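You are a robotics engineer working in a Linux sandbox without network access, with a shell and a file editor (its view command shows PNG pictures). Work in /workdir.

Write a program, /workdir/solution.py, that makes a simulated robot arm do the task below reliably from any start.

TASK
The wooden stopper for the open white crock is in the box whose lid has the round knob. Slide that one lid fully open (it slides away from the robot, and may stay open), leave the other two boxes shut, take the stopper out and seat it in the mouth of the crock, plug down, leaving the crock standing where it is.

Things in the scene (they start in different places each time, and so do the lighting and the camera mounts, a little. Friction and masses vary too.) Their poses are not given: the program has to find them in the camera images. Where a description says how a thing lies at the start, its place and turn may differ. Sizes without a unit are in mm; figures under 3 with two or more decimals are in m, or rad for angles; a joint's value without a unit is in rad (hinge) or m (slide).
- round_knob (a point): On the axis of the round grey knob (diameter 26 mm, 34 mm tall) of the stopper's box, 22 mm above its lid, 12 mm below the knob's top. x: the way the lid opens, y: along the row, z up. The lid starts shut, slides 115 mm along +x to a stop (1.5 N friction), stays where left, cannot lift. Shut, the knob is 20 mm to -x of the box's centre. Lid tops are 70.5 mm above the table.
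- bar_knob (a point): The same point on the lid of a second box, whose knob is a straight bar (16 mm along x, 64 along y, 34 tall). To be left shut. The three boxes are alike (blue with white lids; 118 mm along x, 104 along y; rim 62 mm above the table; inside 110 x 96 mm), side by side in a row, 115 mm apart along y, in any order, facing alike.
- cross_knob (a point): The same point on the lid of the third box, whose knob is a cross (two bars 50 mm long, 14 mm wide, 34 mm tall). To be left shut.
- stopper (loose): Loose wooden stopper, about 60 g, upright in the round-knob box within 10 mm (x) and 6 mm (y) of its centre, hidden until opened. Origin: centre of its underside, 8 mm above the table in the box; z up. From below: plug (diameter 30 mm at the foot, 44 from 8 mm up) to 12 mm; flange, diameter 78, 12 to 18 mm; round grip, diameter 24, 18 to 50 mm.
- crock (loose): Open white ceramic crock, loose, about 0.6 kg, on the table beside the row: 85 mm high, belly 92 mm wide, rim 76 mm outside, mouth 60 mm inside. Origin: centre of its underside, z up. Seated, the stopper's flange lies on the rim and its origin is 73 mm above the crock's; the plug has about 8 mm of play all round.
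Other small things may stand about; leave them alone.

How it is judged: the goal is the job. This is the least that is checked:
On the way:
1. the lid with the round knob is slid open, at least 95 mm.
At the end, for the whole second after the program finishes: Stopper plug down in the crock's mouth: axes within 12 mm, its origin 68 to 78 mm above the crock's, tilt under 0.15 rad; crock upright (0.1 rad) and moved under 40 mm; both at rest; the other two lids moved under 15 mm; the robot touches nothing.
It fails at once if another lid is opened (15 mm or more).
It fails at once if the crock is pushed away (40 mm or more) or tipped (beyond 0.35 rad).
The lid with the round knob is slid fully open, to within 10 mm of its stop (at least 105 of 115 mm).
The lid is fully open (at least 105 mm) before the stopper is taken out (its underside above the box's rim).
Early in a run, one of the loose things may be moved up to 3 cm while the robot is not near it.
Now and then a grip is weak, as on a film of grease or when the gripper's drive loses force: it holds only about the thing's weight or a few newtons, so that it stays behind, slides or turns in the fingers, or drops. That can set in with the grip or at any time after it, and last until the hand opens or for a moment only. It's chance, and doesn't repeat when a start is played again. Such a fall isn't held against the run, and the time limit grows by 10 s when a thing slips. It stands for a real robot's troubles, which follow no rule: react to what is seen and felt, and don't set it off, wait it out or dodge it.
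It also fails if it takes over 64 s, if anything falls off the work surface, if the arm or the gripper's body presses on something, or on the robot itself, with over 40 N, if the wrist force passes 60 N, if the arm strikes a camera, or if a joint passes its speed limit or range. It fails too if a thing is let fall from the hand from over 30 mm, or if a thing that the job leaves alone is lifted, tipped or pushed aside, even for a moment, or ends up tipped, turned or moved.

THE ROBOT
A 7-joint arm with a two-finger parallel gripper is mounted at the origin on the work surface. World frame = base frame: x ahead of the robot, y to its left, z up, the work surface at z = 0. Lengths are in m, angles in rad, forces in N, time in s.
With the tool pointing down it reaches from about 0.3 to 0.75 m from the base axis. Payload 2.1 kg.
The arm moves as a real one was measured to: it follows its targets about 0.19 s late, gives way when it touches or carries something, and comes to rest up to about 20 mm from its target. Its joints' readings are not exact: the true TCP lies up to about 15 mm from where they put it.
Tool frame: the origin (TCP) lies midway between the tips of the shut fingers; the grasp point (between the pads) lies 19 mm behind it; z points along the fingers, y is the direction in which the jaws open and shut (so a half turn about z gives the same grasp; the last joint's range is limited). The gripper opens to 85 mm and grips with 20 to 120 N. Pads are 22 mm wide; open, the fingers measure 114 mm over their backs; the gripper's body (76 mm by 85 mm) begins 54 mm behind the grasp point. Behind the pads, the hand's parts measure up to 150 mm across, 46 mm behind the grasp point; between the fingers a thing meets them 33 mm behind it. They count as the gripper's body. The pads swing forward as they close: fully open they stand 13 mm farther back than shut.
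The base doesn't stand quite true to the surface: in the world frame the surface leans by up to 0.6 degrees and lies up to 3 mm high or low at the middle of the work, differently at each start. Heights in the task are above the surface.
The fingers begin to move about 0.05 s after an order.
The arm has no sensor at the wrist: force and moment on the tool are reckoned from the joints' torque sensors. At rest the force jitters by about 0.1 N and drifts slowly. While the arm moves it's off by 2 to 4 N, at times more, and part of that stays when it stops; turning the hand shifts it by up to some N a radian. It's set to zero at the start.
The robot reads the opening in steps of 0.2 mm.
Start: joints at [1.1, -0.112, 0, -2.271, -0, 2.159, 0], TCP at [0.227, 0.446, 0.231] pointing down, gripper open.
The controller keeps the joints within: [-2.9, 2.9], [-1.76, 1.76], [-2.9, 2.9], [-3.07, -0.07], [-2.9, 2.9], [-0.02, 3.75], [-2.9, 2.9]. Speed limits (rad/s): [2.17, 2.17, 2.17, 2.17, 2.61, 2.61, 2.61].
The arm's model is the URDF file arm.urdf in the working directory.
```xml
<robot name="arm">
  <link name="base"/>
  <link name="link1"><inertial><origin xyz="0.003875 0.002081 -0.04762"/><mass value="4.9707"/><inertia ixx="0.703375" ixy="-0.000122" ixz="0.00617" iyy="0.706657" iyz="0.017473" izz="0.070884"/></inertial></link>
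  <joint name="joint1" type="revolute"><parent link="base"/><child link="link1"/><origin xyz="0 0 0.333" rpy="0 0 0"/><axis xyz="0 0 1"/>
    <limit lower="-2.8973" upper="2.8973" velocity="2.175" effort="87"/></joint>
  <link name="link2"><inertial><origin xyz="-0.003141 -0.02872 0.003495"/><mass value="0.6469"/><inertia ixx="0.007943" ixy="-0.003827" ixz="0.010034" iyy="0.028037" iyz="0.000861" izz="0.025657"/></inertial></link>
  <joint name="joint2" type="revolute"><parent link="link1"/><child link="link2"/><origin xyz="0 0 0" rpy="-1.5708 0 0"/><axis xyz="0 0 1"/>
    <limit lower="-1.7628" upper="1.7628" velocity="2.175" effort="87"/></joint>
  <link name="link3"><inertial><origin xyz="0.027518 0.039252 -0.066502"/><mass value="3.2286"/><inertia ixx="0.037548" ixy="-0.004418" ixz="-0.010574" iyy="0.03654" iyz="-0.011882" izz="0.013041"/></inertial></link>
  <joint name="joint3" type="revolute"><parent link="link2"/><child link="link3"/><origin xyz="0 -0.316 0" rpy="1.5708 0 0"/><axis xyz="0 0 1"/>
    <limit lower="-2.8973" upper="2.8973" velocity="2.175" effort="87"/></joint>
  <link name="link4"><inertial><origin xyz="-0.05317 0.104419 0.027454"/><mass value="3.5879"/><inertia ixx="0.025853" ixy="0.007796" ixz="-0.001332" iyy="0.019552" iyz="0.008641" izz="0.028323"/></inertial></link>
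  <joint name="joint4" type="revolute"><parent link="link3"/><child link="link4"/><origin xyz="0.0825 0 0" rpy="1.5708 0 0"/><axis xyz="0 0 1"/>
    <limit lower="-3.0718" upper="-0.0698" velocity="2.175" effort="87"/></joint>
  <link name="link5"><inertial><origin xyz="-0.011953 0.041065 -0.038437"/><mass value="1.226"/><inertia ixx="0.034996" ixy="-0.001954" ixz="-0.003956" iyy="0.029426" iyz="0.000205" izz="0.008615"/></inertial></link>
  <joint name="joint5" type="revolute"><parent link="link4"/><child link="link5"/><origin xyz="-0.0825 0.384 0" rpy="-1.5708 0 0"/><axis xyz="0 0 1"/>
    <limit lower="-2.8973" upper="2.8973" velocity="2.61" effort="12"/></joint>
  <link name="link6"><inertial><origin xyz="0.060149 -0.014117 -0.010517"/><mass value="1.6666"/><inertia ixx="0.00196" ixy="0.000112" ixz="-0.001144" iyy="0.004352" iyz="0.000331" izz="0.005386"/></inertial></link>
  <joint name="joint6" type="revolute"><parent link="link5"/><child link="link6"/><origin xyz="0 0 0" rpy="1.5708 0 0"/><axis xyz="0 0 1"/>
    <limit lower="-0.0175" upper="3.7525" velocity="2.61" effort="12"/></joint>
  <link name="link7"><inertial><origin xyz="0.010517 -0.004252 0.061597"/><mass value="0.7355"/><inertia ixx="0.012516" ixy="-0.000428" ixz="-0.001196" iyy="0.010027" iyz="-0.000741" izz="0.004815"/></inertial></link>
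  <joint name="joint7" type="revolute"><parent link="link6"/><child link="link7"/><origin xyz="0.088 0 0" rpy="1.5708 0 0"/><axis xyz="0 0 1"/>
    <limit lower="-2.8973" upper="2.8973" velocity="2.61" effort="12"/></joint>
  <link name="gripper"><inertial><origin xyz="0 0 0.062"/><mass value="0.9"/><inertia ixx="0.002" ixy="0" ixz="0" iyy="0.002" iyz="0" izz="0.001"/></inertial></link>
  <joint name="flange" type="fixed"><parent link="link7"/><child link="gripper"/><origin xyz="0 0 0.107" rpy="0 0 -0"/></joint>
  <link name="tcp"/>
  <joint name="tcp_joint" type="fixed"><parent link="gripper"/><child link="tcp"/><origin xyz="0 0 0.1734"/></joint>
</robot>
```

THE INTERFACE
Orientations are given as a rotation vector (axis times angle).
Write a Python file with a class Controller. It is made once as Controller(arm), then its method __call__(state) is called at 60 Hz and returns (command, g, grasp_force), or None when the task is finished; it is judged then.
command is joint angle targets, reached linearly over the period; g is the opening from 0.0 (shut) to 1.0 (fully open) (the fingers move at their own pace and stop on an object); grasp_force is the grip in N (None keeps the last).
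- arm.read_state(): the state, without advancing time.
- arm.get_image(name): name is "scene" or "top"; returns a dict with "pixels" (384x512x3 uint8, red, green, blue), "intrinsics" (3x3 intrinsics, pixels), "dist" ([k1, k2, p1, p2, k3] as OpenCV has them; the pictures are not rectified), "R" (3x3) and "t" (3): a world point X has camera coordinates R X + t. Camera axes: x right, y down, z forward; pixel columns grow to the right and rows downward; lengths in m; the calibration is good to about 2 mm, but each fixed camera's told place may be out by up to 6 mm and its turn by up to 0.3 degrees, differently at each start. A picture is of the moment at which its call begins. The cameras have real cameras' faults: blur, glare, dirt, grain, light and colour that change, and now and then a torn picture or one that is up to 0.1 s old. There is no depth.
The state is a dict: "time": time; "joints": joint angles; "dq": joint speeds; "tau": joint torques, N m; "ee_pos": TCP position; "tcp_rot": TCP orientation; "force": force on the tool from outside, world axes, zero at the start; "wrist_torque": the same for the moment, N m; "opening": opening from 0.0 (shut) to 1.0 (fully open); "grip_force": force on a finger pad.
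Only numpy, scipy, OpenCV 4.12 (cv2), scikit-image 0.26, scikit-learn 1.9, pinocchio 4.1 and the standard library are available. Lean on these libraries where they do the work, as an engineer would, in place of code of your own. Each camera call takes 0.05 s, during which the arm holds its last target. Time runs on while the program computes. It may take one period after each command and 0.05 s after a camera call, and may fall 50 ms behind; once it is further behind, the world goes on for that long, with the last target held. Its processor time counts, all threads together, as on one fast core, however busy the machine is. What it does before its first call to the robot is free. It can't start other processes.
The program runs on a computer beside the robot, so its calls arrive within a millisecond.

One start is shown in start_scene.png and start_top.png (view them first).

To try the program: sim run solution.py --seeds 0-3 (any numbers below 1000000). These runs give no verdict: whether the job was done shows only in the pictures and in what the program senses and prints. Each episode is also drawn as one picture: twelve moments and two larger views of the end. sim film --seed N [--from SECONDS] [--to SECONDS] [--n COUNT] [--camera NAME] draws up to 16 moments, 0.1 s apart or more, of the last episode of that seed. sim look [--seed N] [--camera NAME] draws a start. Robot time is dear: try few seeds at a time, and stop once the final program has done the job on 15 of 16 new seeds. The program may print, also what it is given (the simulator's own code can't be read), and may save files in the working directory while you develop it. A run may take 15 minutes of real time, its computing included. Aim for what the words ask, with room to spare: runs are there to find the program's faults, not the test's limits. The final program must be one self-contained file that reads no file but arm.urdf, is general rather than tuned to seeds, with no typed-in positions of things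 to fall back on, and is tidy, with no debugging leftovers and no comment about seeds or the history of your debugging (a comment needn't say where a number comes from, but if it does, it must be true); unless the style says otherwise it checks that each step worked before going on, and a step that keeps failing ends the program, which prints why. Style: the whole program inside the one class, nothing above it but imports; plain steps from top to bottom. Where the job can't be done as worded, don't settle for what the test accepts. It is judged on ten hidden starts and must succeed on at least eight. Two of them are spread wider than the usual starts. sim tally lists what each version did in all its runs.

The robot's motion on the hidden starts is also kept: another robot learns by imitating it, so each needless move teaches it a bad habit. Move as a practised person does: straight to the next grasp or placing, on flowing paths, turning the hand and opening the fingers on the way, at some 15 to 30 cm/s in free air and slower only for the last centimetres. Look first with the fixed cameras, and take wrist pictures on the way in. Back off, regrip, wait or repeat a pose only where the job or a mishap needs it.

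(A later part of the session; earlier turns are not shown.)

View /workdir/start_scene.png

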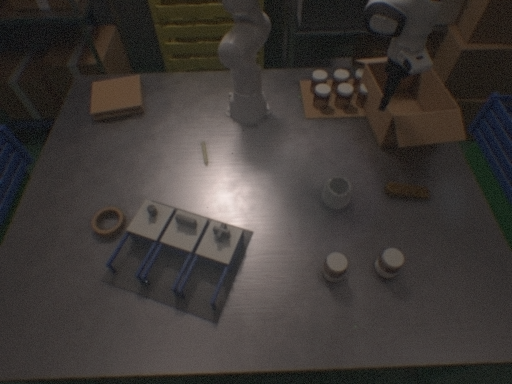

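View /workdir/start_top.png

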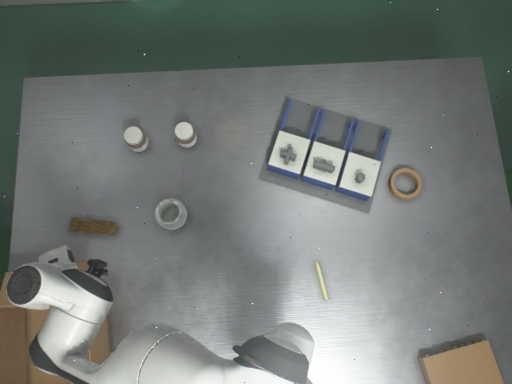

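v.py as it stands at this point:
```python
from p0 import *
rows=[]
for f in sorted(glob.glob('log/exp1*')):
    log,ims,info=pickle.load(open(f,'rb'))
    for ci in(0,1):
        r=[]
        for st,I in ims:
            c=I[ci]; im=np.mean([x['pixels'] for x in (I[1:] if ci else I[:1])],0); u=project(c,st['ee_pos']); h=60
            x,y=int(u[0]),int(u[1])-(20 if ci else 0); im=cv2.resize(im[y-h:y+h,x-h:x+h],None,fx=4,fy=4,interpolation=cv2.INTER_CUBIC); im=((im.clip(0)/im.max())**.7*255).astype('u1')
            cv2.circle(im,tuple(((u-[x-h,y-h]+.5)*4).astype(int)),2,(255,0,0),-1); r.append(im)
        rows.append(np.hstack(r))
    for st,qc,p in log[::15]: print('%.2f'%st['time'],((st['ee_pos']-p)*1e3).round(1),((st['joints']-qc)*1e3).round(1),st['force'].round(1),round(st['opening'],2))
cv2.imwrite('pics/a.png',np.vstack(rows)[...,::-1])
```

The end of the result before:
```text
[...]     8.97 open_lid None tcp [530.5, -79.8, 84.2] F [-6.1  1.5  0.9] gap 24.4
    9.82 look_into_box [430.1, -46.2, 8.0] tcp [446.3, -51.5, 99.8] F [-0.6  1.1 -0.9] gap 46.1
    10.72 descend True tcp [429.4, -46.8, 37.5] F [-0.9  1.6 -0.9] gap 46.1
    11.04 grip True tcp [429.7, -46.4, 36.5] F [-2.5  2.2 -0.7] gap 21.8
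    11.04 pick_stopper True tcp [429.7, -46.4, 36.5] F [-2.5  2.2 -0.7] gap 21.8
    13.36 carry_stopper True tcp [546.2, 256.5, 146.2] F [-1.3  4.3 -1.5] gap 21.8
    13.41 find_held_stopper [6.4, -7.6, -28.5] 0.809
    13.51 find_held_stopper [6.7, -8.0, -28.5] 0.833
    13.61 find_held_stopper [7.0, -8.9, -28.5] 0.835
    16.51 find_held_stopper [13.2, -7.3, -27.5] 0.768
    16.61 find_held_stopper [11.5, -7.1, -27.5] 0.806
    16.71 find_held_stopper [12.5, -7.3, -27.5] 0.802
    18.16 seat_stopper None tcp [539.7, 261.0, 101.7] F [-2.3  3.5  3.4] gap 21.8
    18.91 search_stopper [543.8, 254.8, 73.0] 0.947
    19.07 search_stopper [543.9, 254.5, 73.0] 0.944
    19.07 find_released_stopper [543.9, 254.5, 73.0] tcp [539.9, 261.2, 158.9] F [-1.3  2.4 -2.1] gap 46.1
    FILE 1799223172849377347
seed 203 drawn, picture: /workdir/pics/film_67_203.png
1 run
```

```bash
cd /workdir; cat > ends.py <<'E'
import re,sys,cv2,numpy as np
t=open(sys.argv[1]).read(); ims=[]
for s,f in re.findall(r'seed (\d+) drawn, picture: (\S+)',t):
    im=cv2.imread(f); im=im[-450:,600:][70:370,50:550].astype('f4'); im=((im/np.percentile(im,99.5)).clip(0,1)**.8*255).astype('u1'); im=cv2.resize(im,None,fx=1.6,fy=1.6,interpolation=cv2.INTER_CUBIC); cv2.putText(im,s,(5,25),0,.9,(0,255,0),2); ims.append(im)
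cv2.imwrite('pics/a.png',np.vstack([np.hstack(ims[i:i+2]) for i in range(0,len(ims),2)]))
E
sim run solution.py --seeds 5000-5007 > f1.log; grep -v drawn f1.log; python3 ends.py f1.log
```

View /workdir/pics/a.png

```text
seed 5000: ran (14.83 s, 0.18 s of it while the program computed)
  peaks (forces smoothed over 0.04 s; joint_speed as a share of its limit): {'wrist_N': 12.42, 'joint_speed': 0.33}
seed 5001: ran (15.52 s, 0.16 s of it while the program computed)
  peaks (forces smoothed over 0.04 s; joint_speed as a share of its limit): {'wrist_N': 11.1, 'joint_speed': 0.35}
seed 5002: ran (14.92 s, 0.17 s of it while the program computed)
  peaks (forces smoothed over 0.04 s; joint_speed as a share of its limit): {'wrist_N': 7.03, 'joint_speed': 0.4}
seed 5003: ran (15.19 s, 0.19 s of it while the program computed)
  peaks (forces smoothed over 0.04 s; joint_speed as a share of its limit): {'wrist_N': 15.31, 'joint_speed': 0.35}
seed 5004: ran (15.67 s, 0.17 s of it while the program computed)
  peaks (forces smoothed over 0.04 s; joint_speed as a share of its limit): {'wrist_N': 6.86, 'joint_speed': 0.33}
seed 5005: ran (14.87 s, 0.15 s of it while the program computed)
  peaks (forces smoothed over 0.04 s; joint_speed as a share of its limit): {'wrist_N': 5.93, 'joint_speed': 0.37}
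seed 5006: ran (15.24 s, 0.16 s of it while the program computed)
  peaks (forces smoothed over 0.04 s; joint_speed as a share of its limit): {'wrist_N': 7.21, 'joint_speed': 0.35}
seed 5007: ran (14.45 s, 0.17 s of it while the program computed)
  peaks (forces smoothed over 0.04 s; joint_speed as a share of its limit): {'wrist_N': 7.38, 'joint_speed': 0.38}
8 run
```

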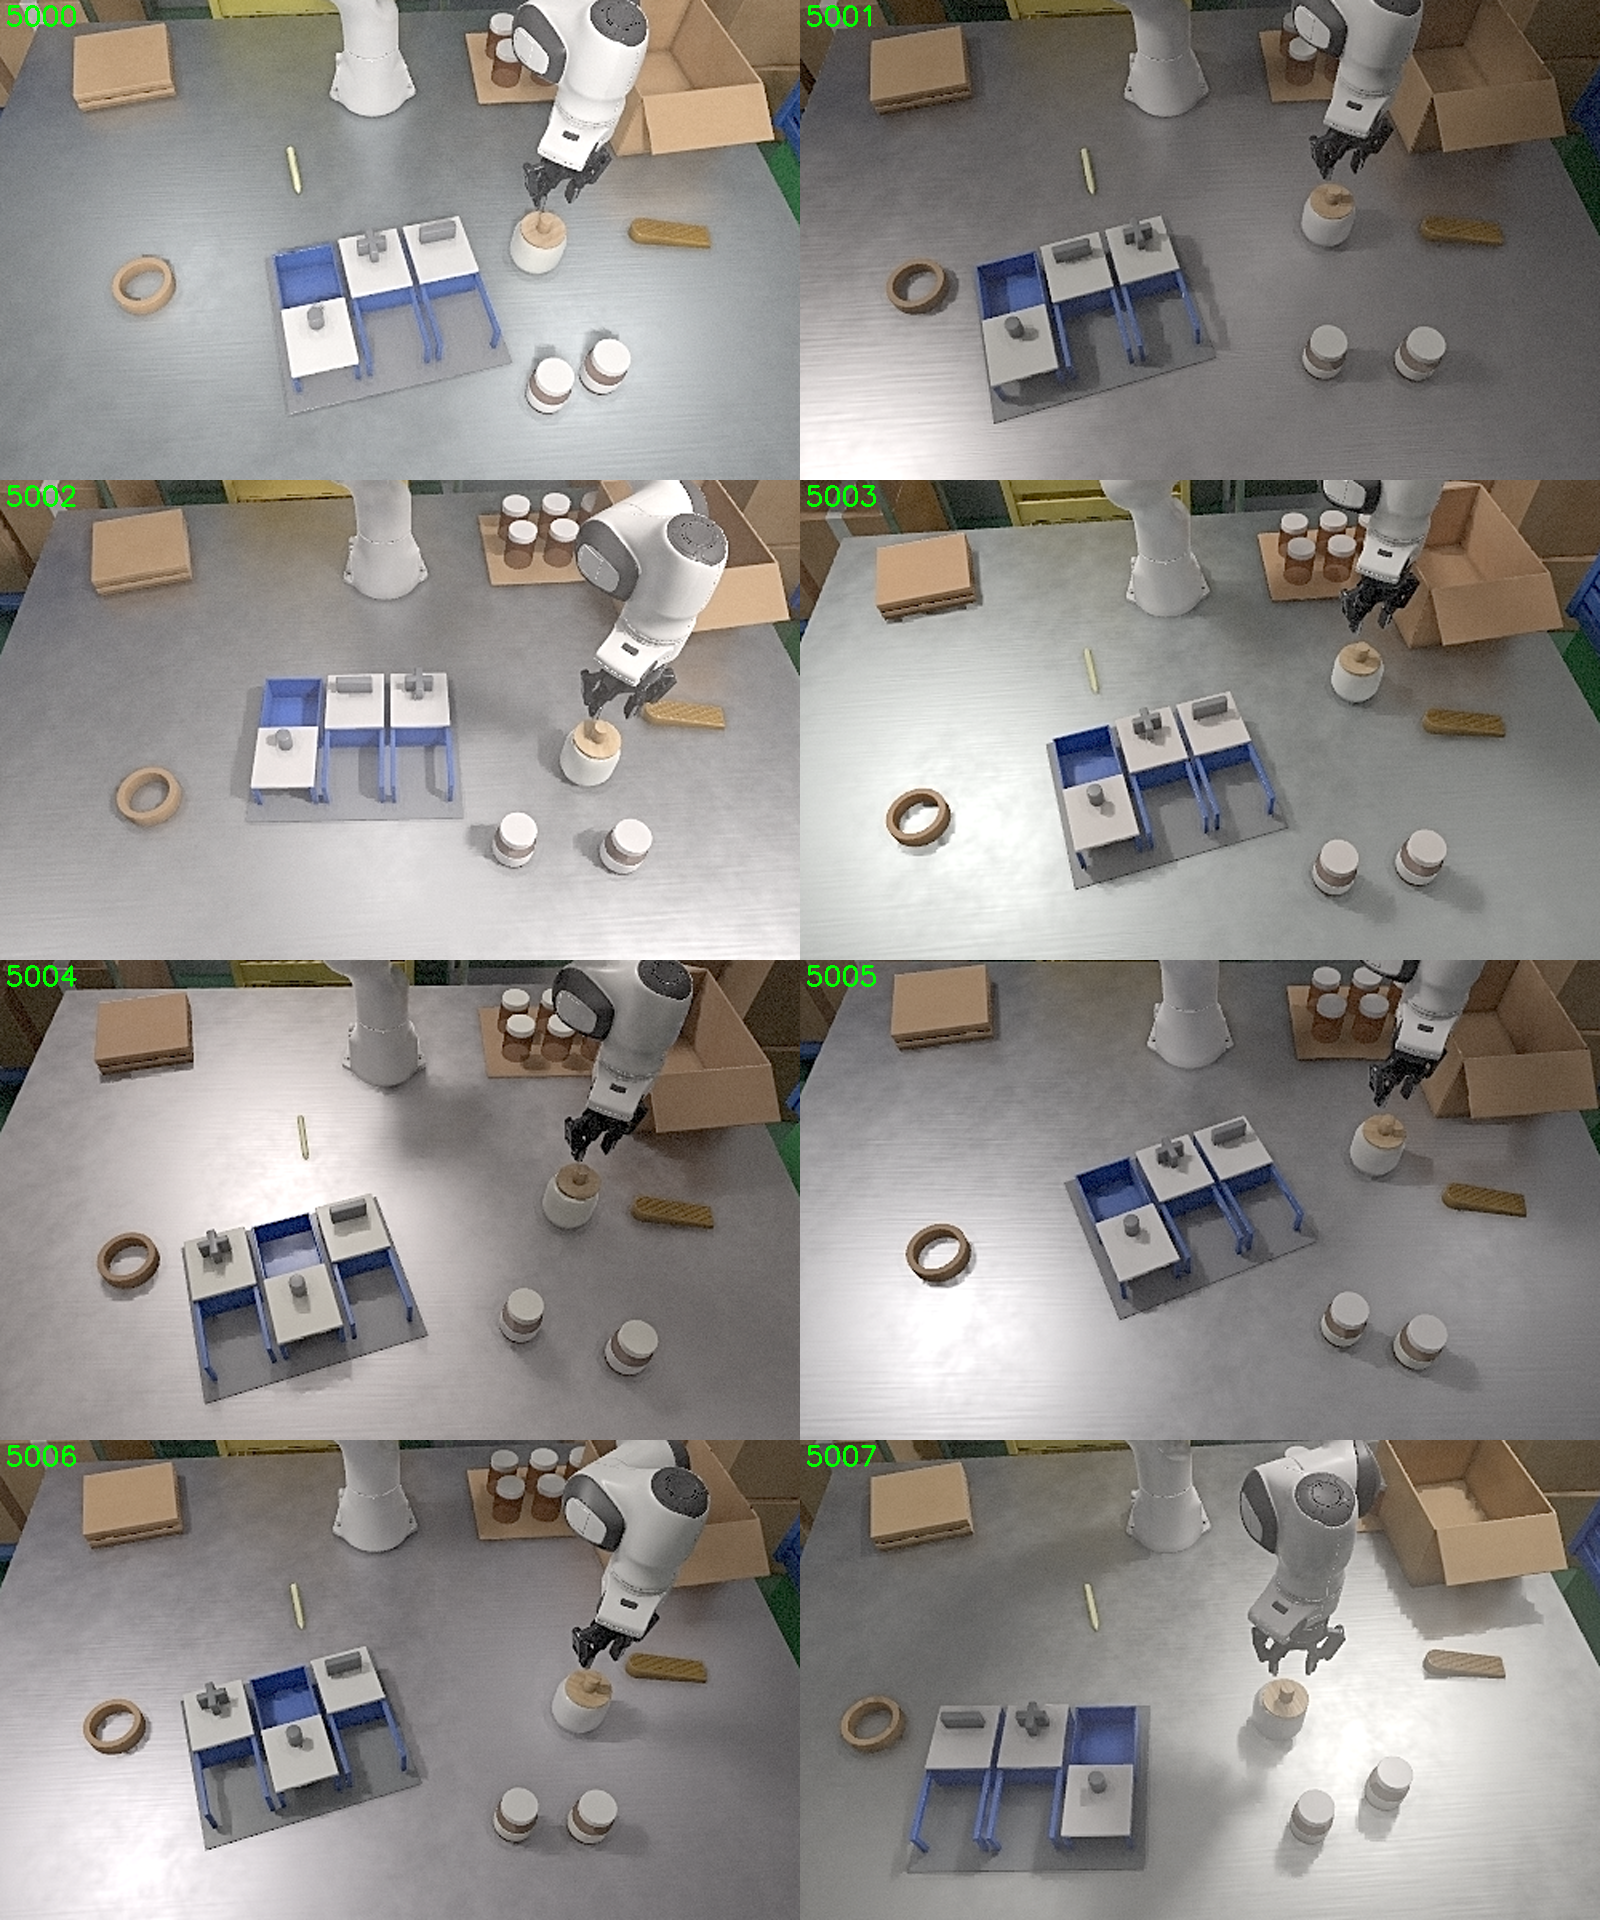

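```bash
cd /workdir; sim run solution.py --seeds 5008-5015 > f2.log; grep -v drawn f2.log; python3 ends.py f2.log
```

View /workdir/pics/a.png

```text
seed 5008: ran (14.87 s, 0.17 s of it while the program computed)
  peaks (forces smoothed over 0.04 s; joint_speed as a share of its limit): {'wrist_N': 17.21, 'joint_speed': 0.38}
seed 5009: ran (14.17 s, 0.18 s of it while the program computed)
  peaks (forces smoothed over 0.04 s; joint_speed as a share of its limit): {'wrist_N': 10.74, 'joint_speed': 0.34}
seed 5010: ran (15.48 s, 0.18 s of it while the program computed)
  peaks (forces smoothed over 0.04 s; joint_speed as a share of its limit): {'wrist_N': 11.48, 'joint_speed': 0.38}
seed 5011: ran (14.96 s, 0.16 s of it while the program computed)
  peaks (forces smoothed over 0.04 s; joint_speed as a share of its limit): {'wrist_N': 9.12, 'joint_speed': 0.38}
seed 5012: ran (14.24 s, 0.16 s of it while the program computed)
  peaks (forces smoothed over 0.04 s; joint_speed as a share of its limit): {'wrist_N': 6.7, 'joint_speed': 0.35}
seed 5013: ran (14.44 s, 0.17 s of it while the program computed)
  peaks (forces smoothed over 0.04 s; joint_speed as a share of its limit): {'wrist_N': 8.1, 'joint_speed': 0.41}
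seed 5014: ran (14.98 s, 0.17 s of it while the program computed)
  peaks (forces smoothed over 0.04 s; joint_speed as a share of its limit): {'wrist_N': 11.98, 'joint_speed': 0.36}
seed 5015: ran (15.65 s, 0.17 s of it while the program computed)
  peaks (forces smoothed over 0.04 s; joint_speed as a share of its limit): {'wrist_N': 9.26, 'joint_speed': 0.47}
8 run
```

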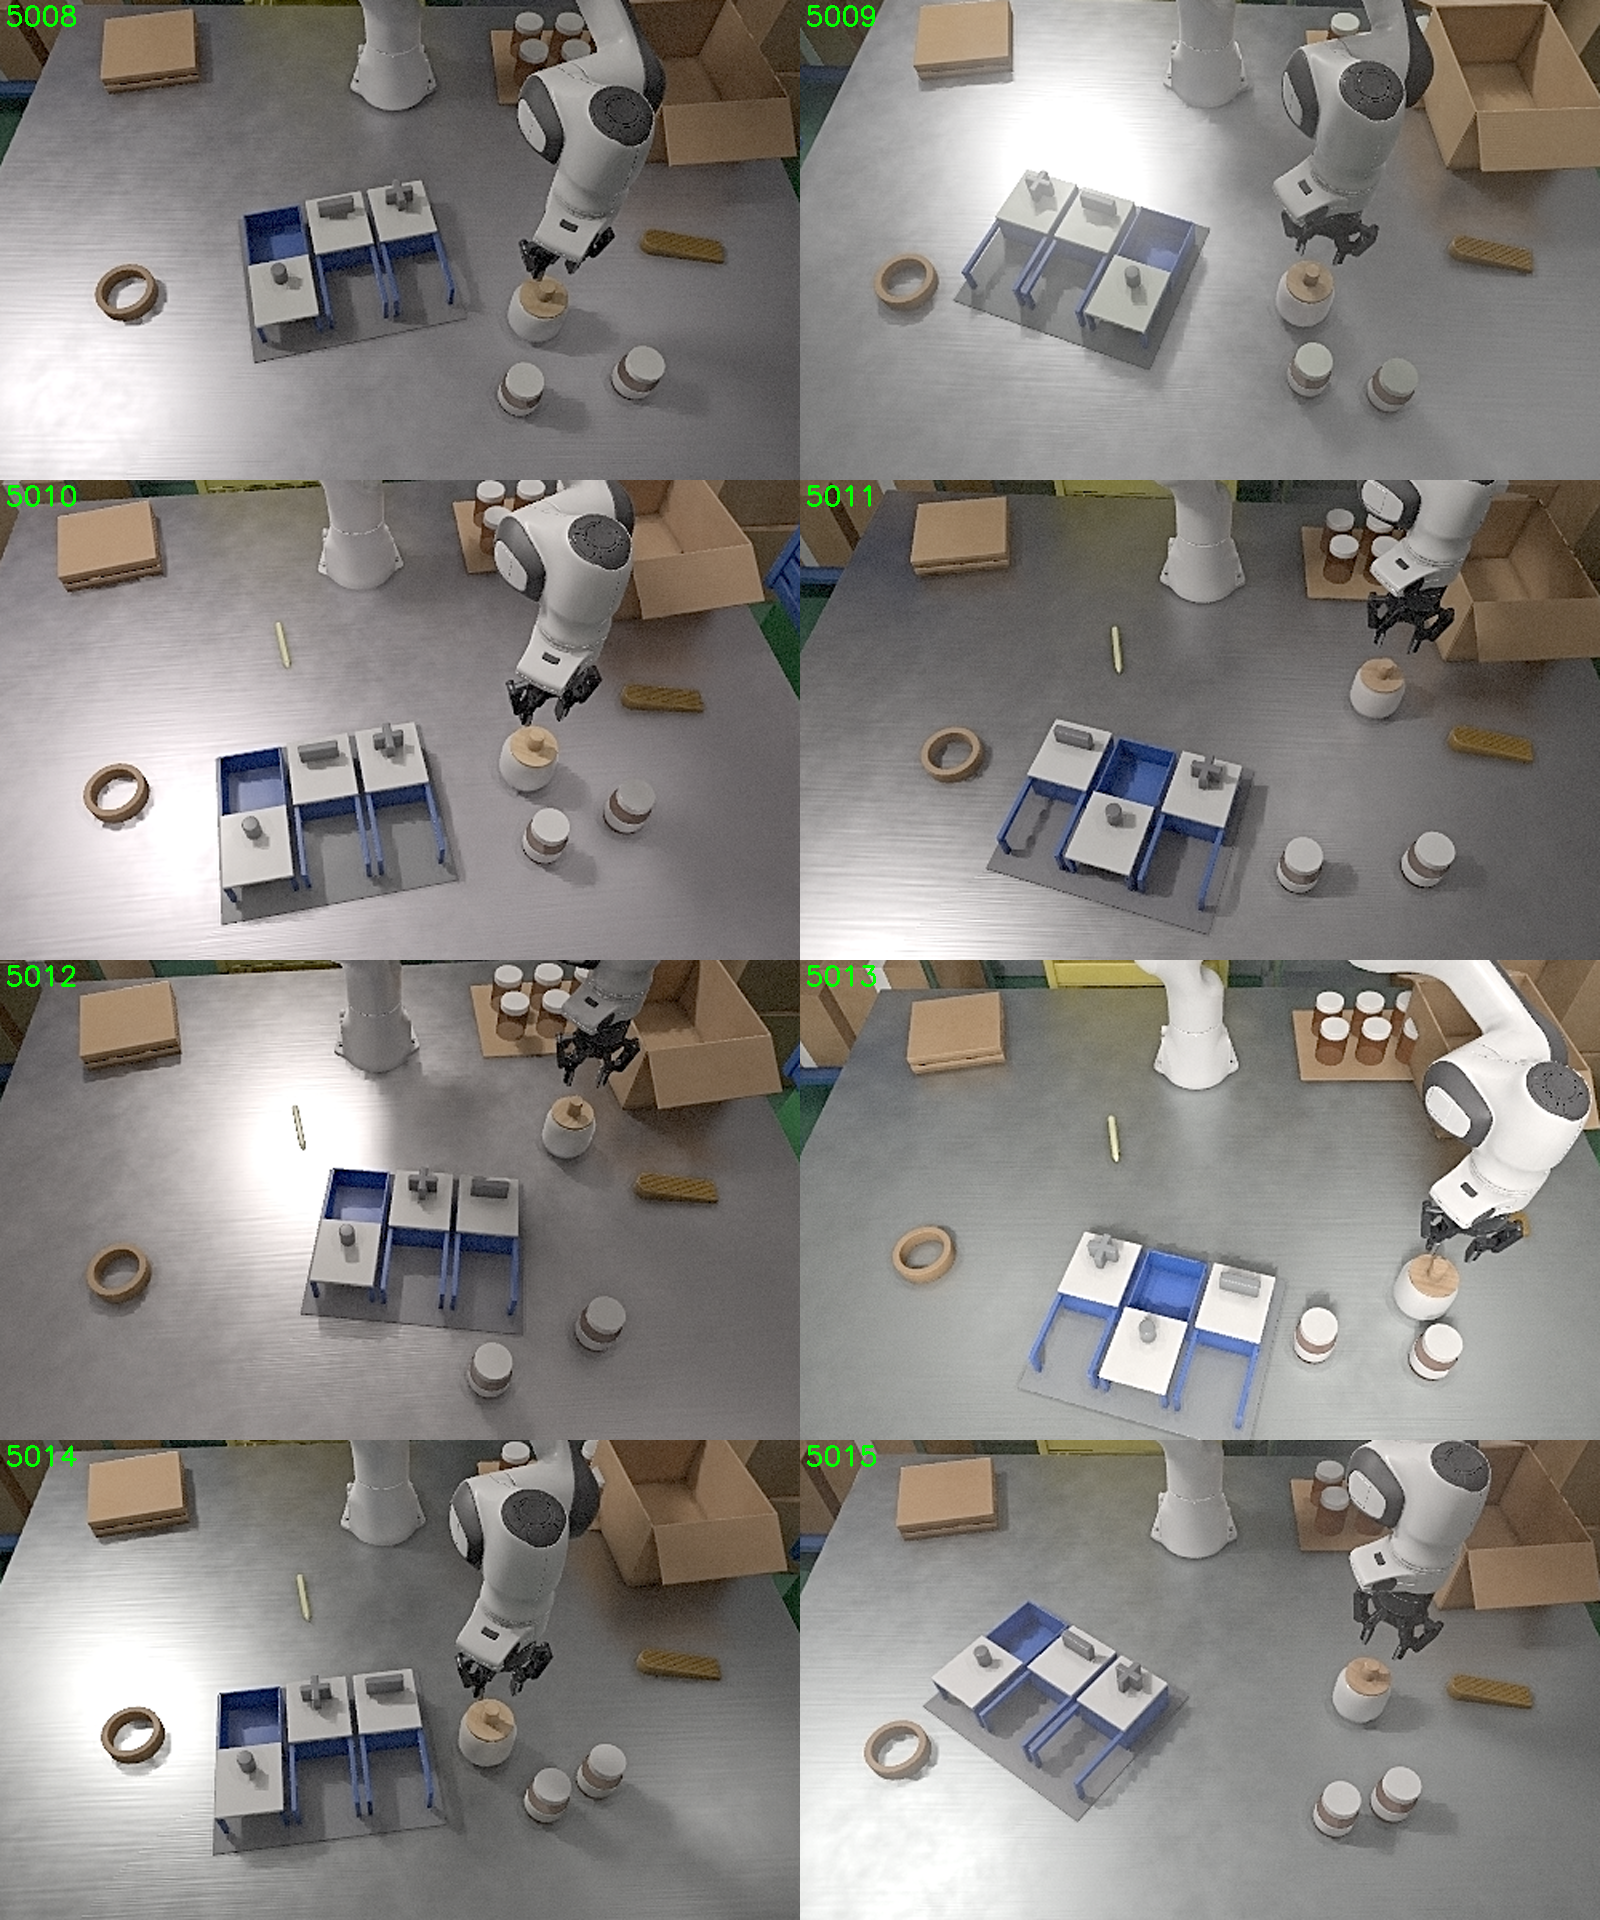

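```bash
cd /workdir; sim tally solution.py; grep -n -i "seed\|debug\|print(\|open(" solution.py; awk 'length>110' solution.py; wc -l solution.py; mkdir -p dev; for f in *.py *.sh *.log; do [ $f != solution.py ] && mv $f dev/; done; mv data log dev/; rm -rf __pycache__; ls
```

```text
versions 1-1: 4 runs
version 2, cap.py: 24 runs, on seeds 4-27; peak wrist force 0 N, highest fall 0 mm, largest shift of a thing to be left alone 0 mm
version 3, exp1.py: 2 runs, on seeds 2-3; peak wrist force 1 N, highest fall 0 mm, largest shift of a thing to be left alone 0 mm
version 4, dev.py: 2 runs, on seeds 2-3; peak wrist force 12 N, highest fall 0 mm, largest shift of a thing to be left alone 0 mm
version 5, dev.py: 4 runs, on seeds 8,11,21,24; peak wrist force 16 N, highest fall 0 mm, largest shift of a thing to be left alone 1 mm
version 6, dev.py: 8 runs, on seeds 100-107; peak wrist force 11 N, highest fall 0 mm, largest shift of a thing to be left alone 1 mm
version 7, fault.py: 2 runs, on seeds 101,105; peak wrist force 21 N, highest fall 0 mm, largest shift of a thing to be left alone 2 mm
version 8, fault.py: 4 runs, on seeds 100-103; peak wrist force 20 N, highest fall 34 mm, largest shift of a thing to be left alone 0 mm
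version 9, calrun.py: 6 runs, on seeds 8,101-102,104-105,107; peak wrist force 11 N, highest fall 0 mm, largest shift of a thing to be left alone 0 mm
version 10, dev.py: 8 runs, on seeds 200-207; peak wrist force 14 N, highest fall 0 mm, largest shift of a thing to be left alone 0 mm
version 11, dev.py: 2 runs, on seeds 208-209; peak wrist force 10 N, highest fall 0 mm, largest shift of a thing to be left alone 0 mm
version 12, fault.py: 1 runs, on seeds 203; peak wrist force 11 N, highest fall 0 mm, largest shift of a thing to be left alone 0 mm
version 13, solution.py as it stands: 16 runs, on seeds 5000-5015; peak wrist force 17 N, highest fall 0 mm, largest shift of a thing to be left alone 2 mm
69:            print(f"Stopped: {reason}")
699 solution.py
arm.urdf
dev
pics
solution.py
start_scene.png
start_top.png
```

```bash
cd /workdir; for s in $(seq 5000 5015); do sim film --seed $s --from 0 --to 16 --n 2 --camera scene; done > dev/films.log 2>&1; head -3 dev/films.log; python3 - <<'E'
import re,cv2,numpy as np
fs=re.findall(r'(/workdir/\S+png)',open('dev/films.log').read()); print(len(fs),cv2.imread(fs[0]).shape)
E
```

```text
picture: /workdir/pics/part_0_5000.png
picture: /workdir/pics/part_1_5001.png
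picture: /workdir/pics/part_2_5002.png
16 (450, 1200, 3)
```

```bash
cd /workdir; python3 - <<'E'
import re,cv2,numpy as np
fs=re.findall(r'(/workdir/\S+png)',open('dev/films.log').read()); o=[]
for f in fs:
    im=cv2.GaussianBlur(cv2.imread(f).astype('f4').mean(-1),(0,0),.8); a,b=im[:,:600],im[:,600:]
    d=np.log(b+10)-np.log(a+10); d-=cv2.medianBlur(d.astype('f4'),5)*0+cv2.GaussianBlur(d,(0,0),6)
    d=(128+d*500).clip(0,255).astype('u1')[110:380,70:550]; d=d.copy(); cv2.putText(d,f[-8:-4],(3,15),0,.5,0); o.append(d)
cv2.imwrite('pics/a.png',np.vstack([np.hstack(o[i:i+4]) for i in range(0,16,4)]))
E
```

View /workdir/pics/a.png

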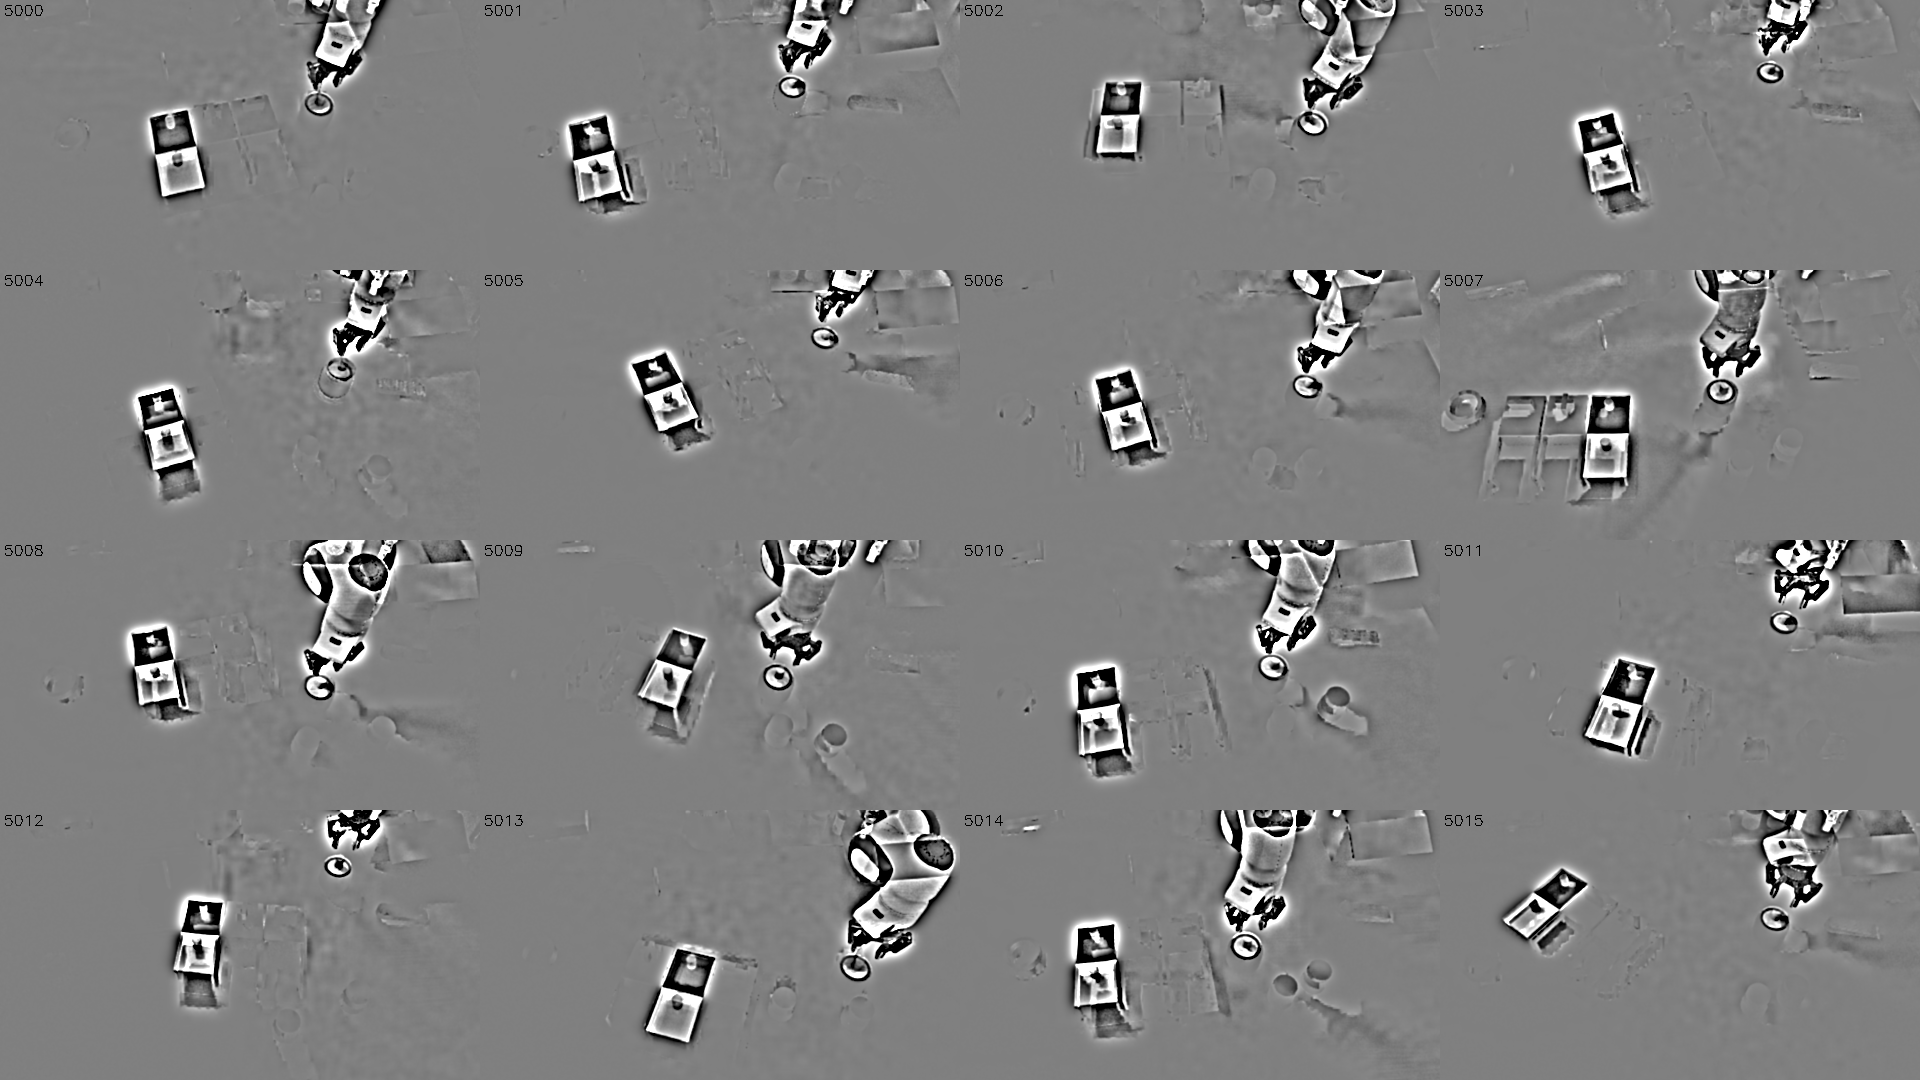

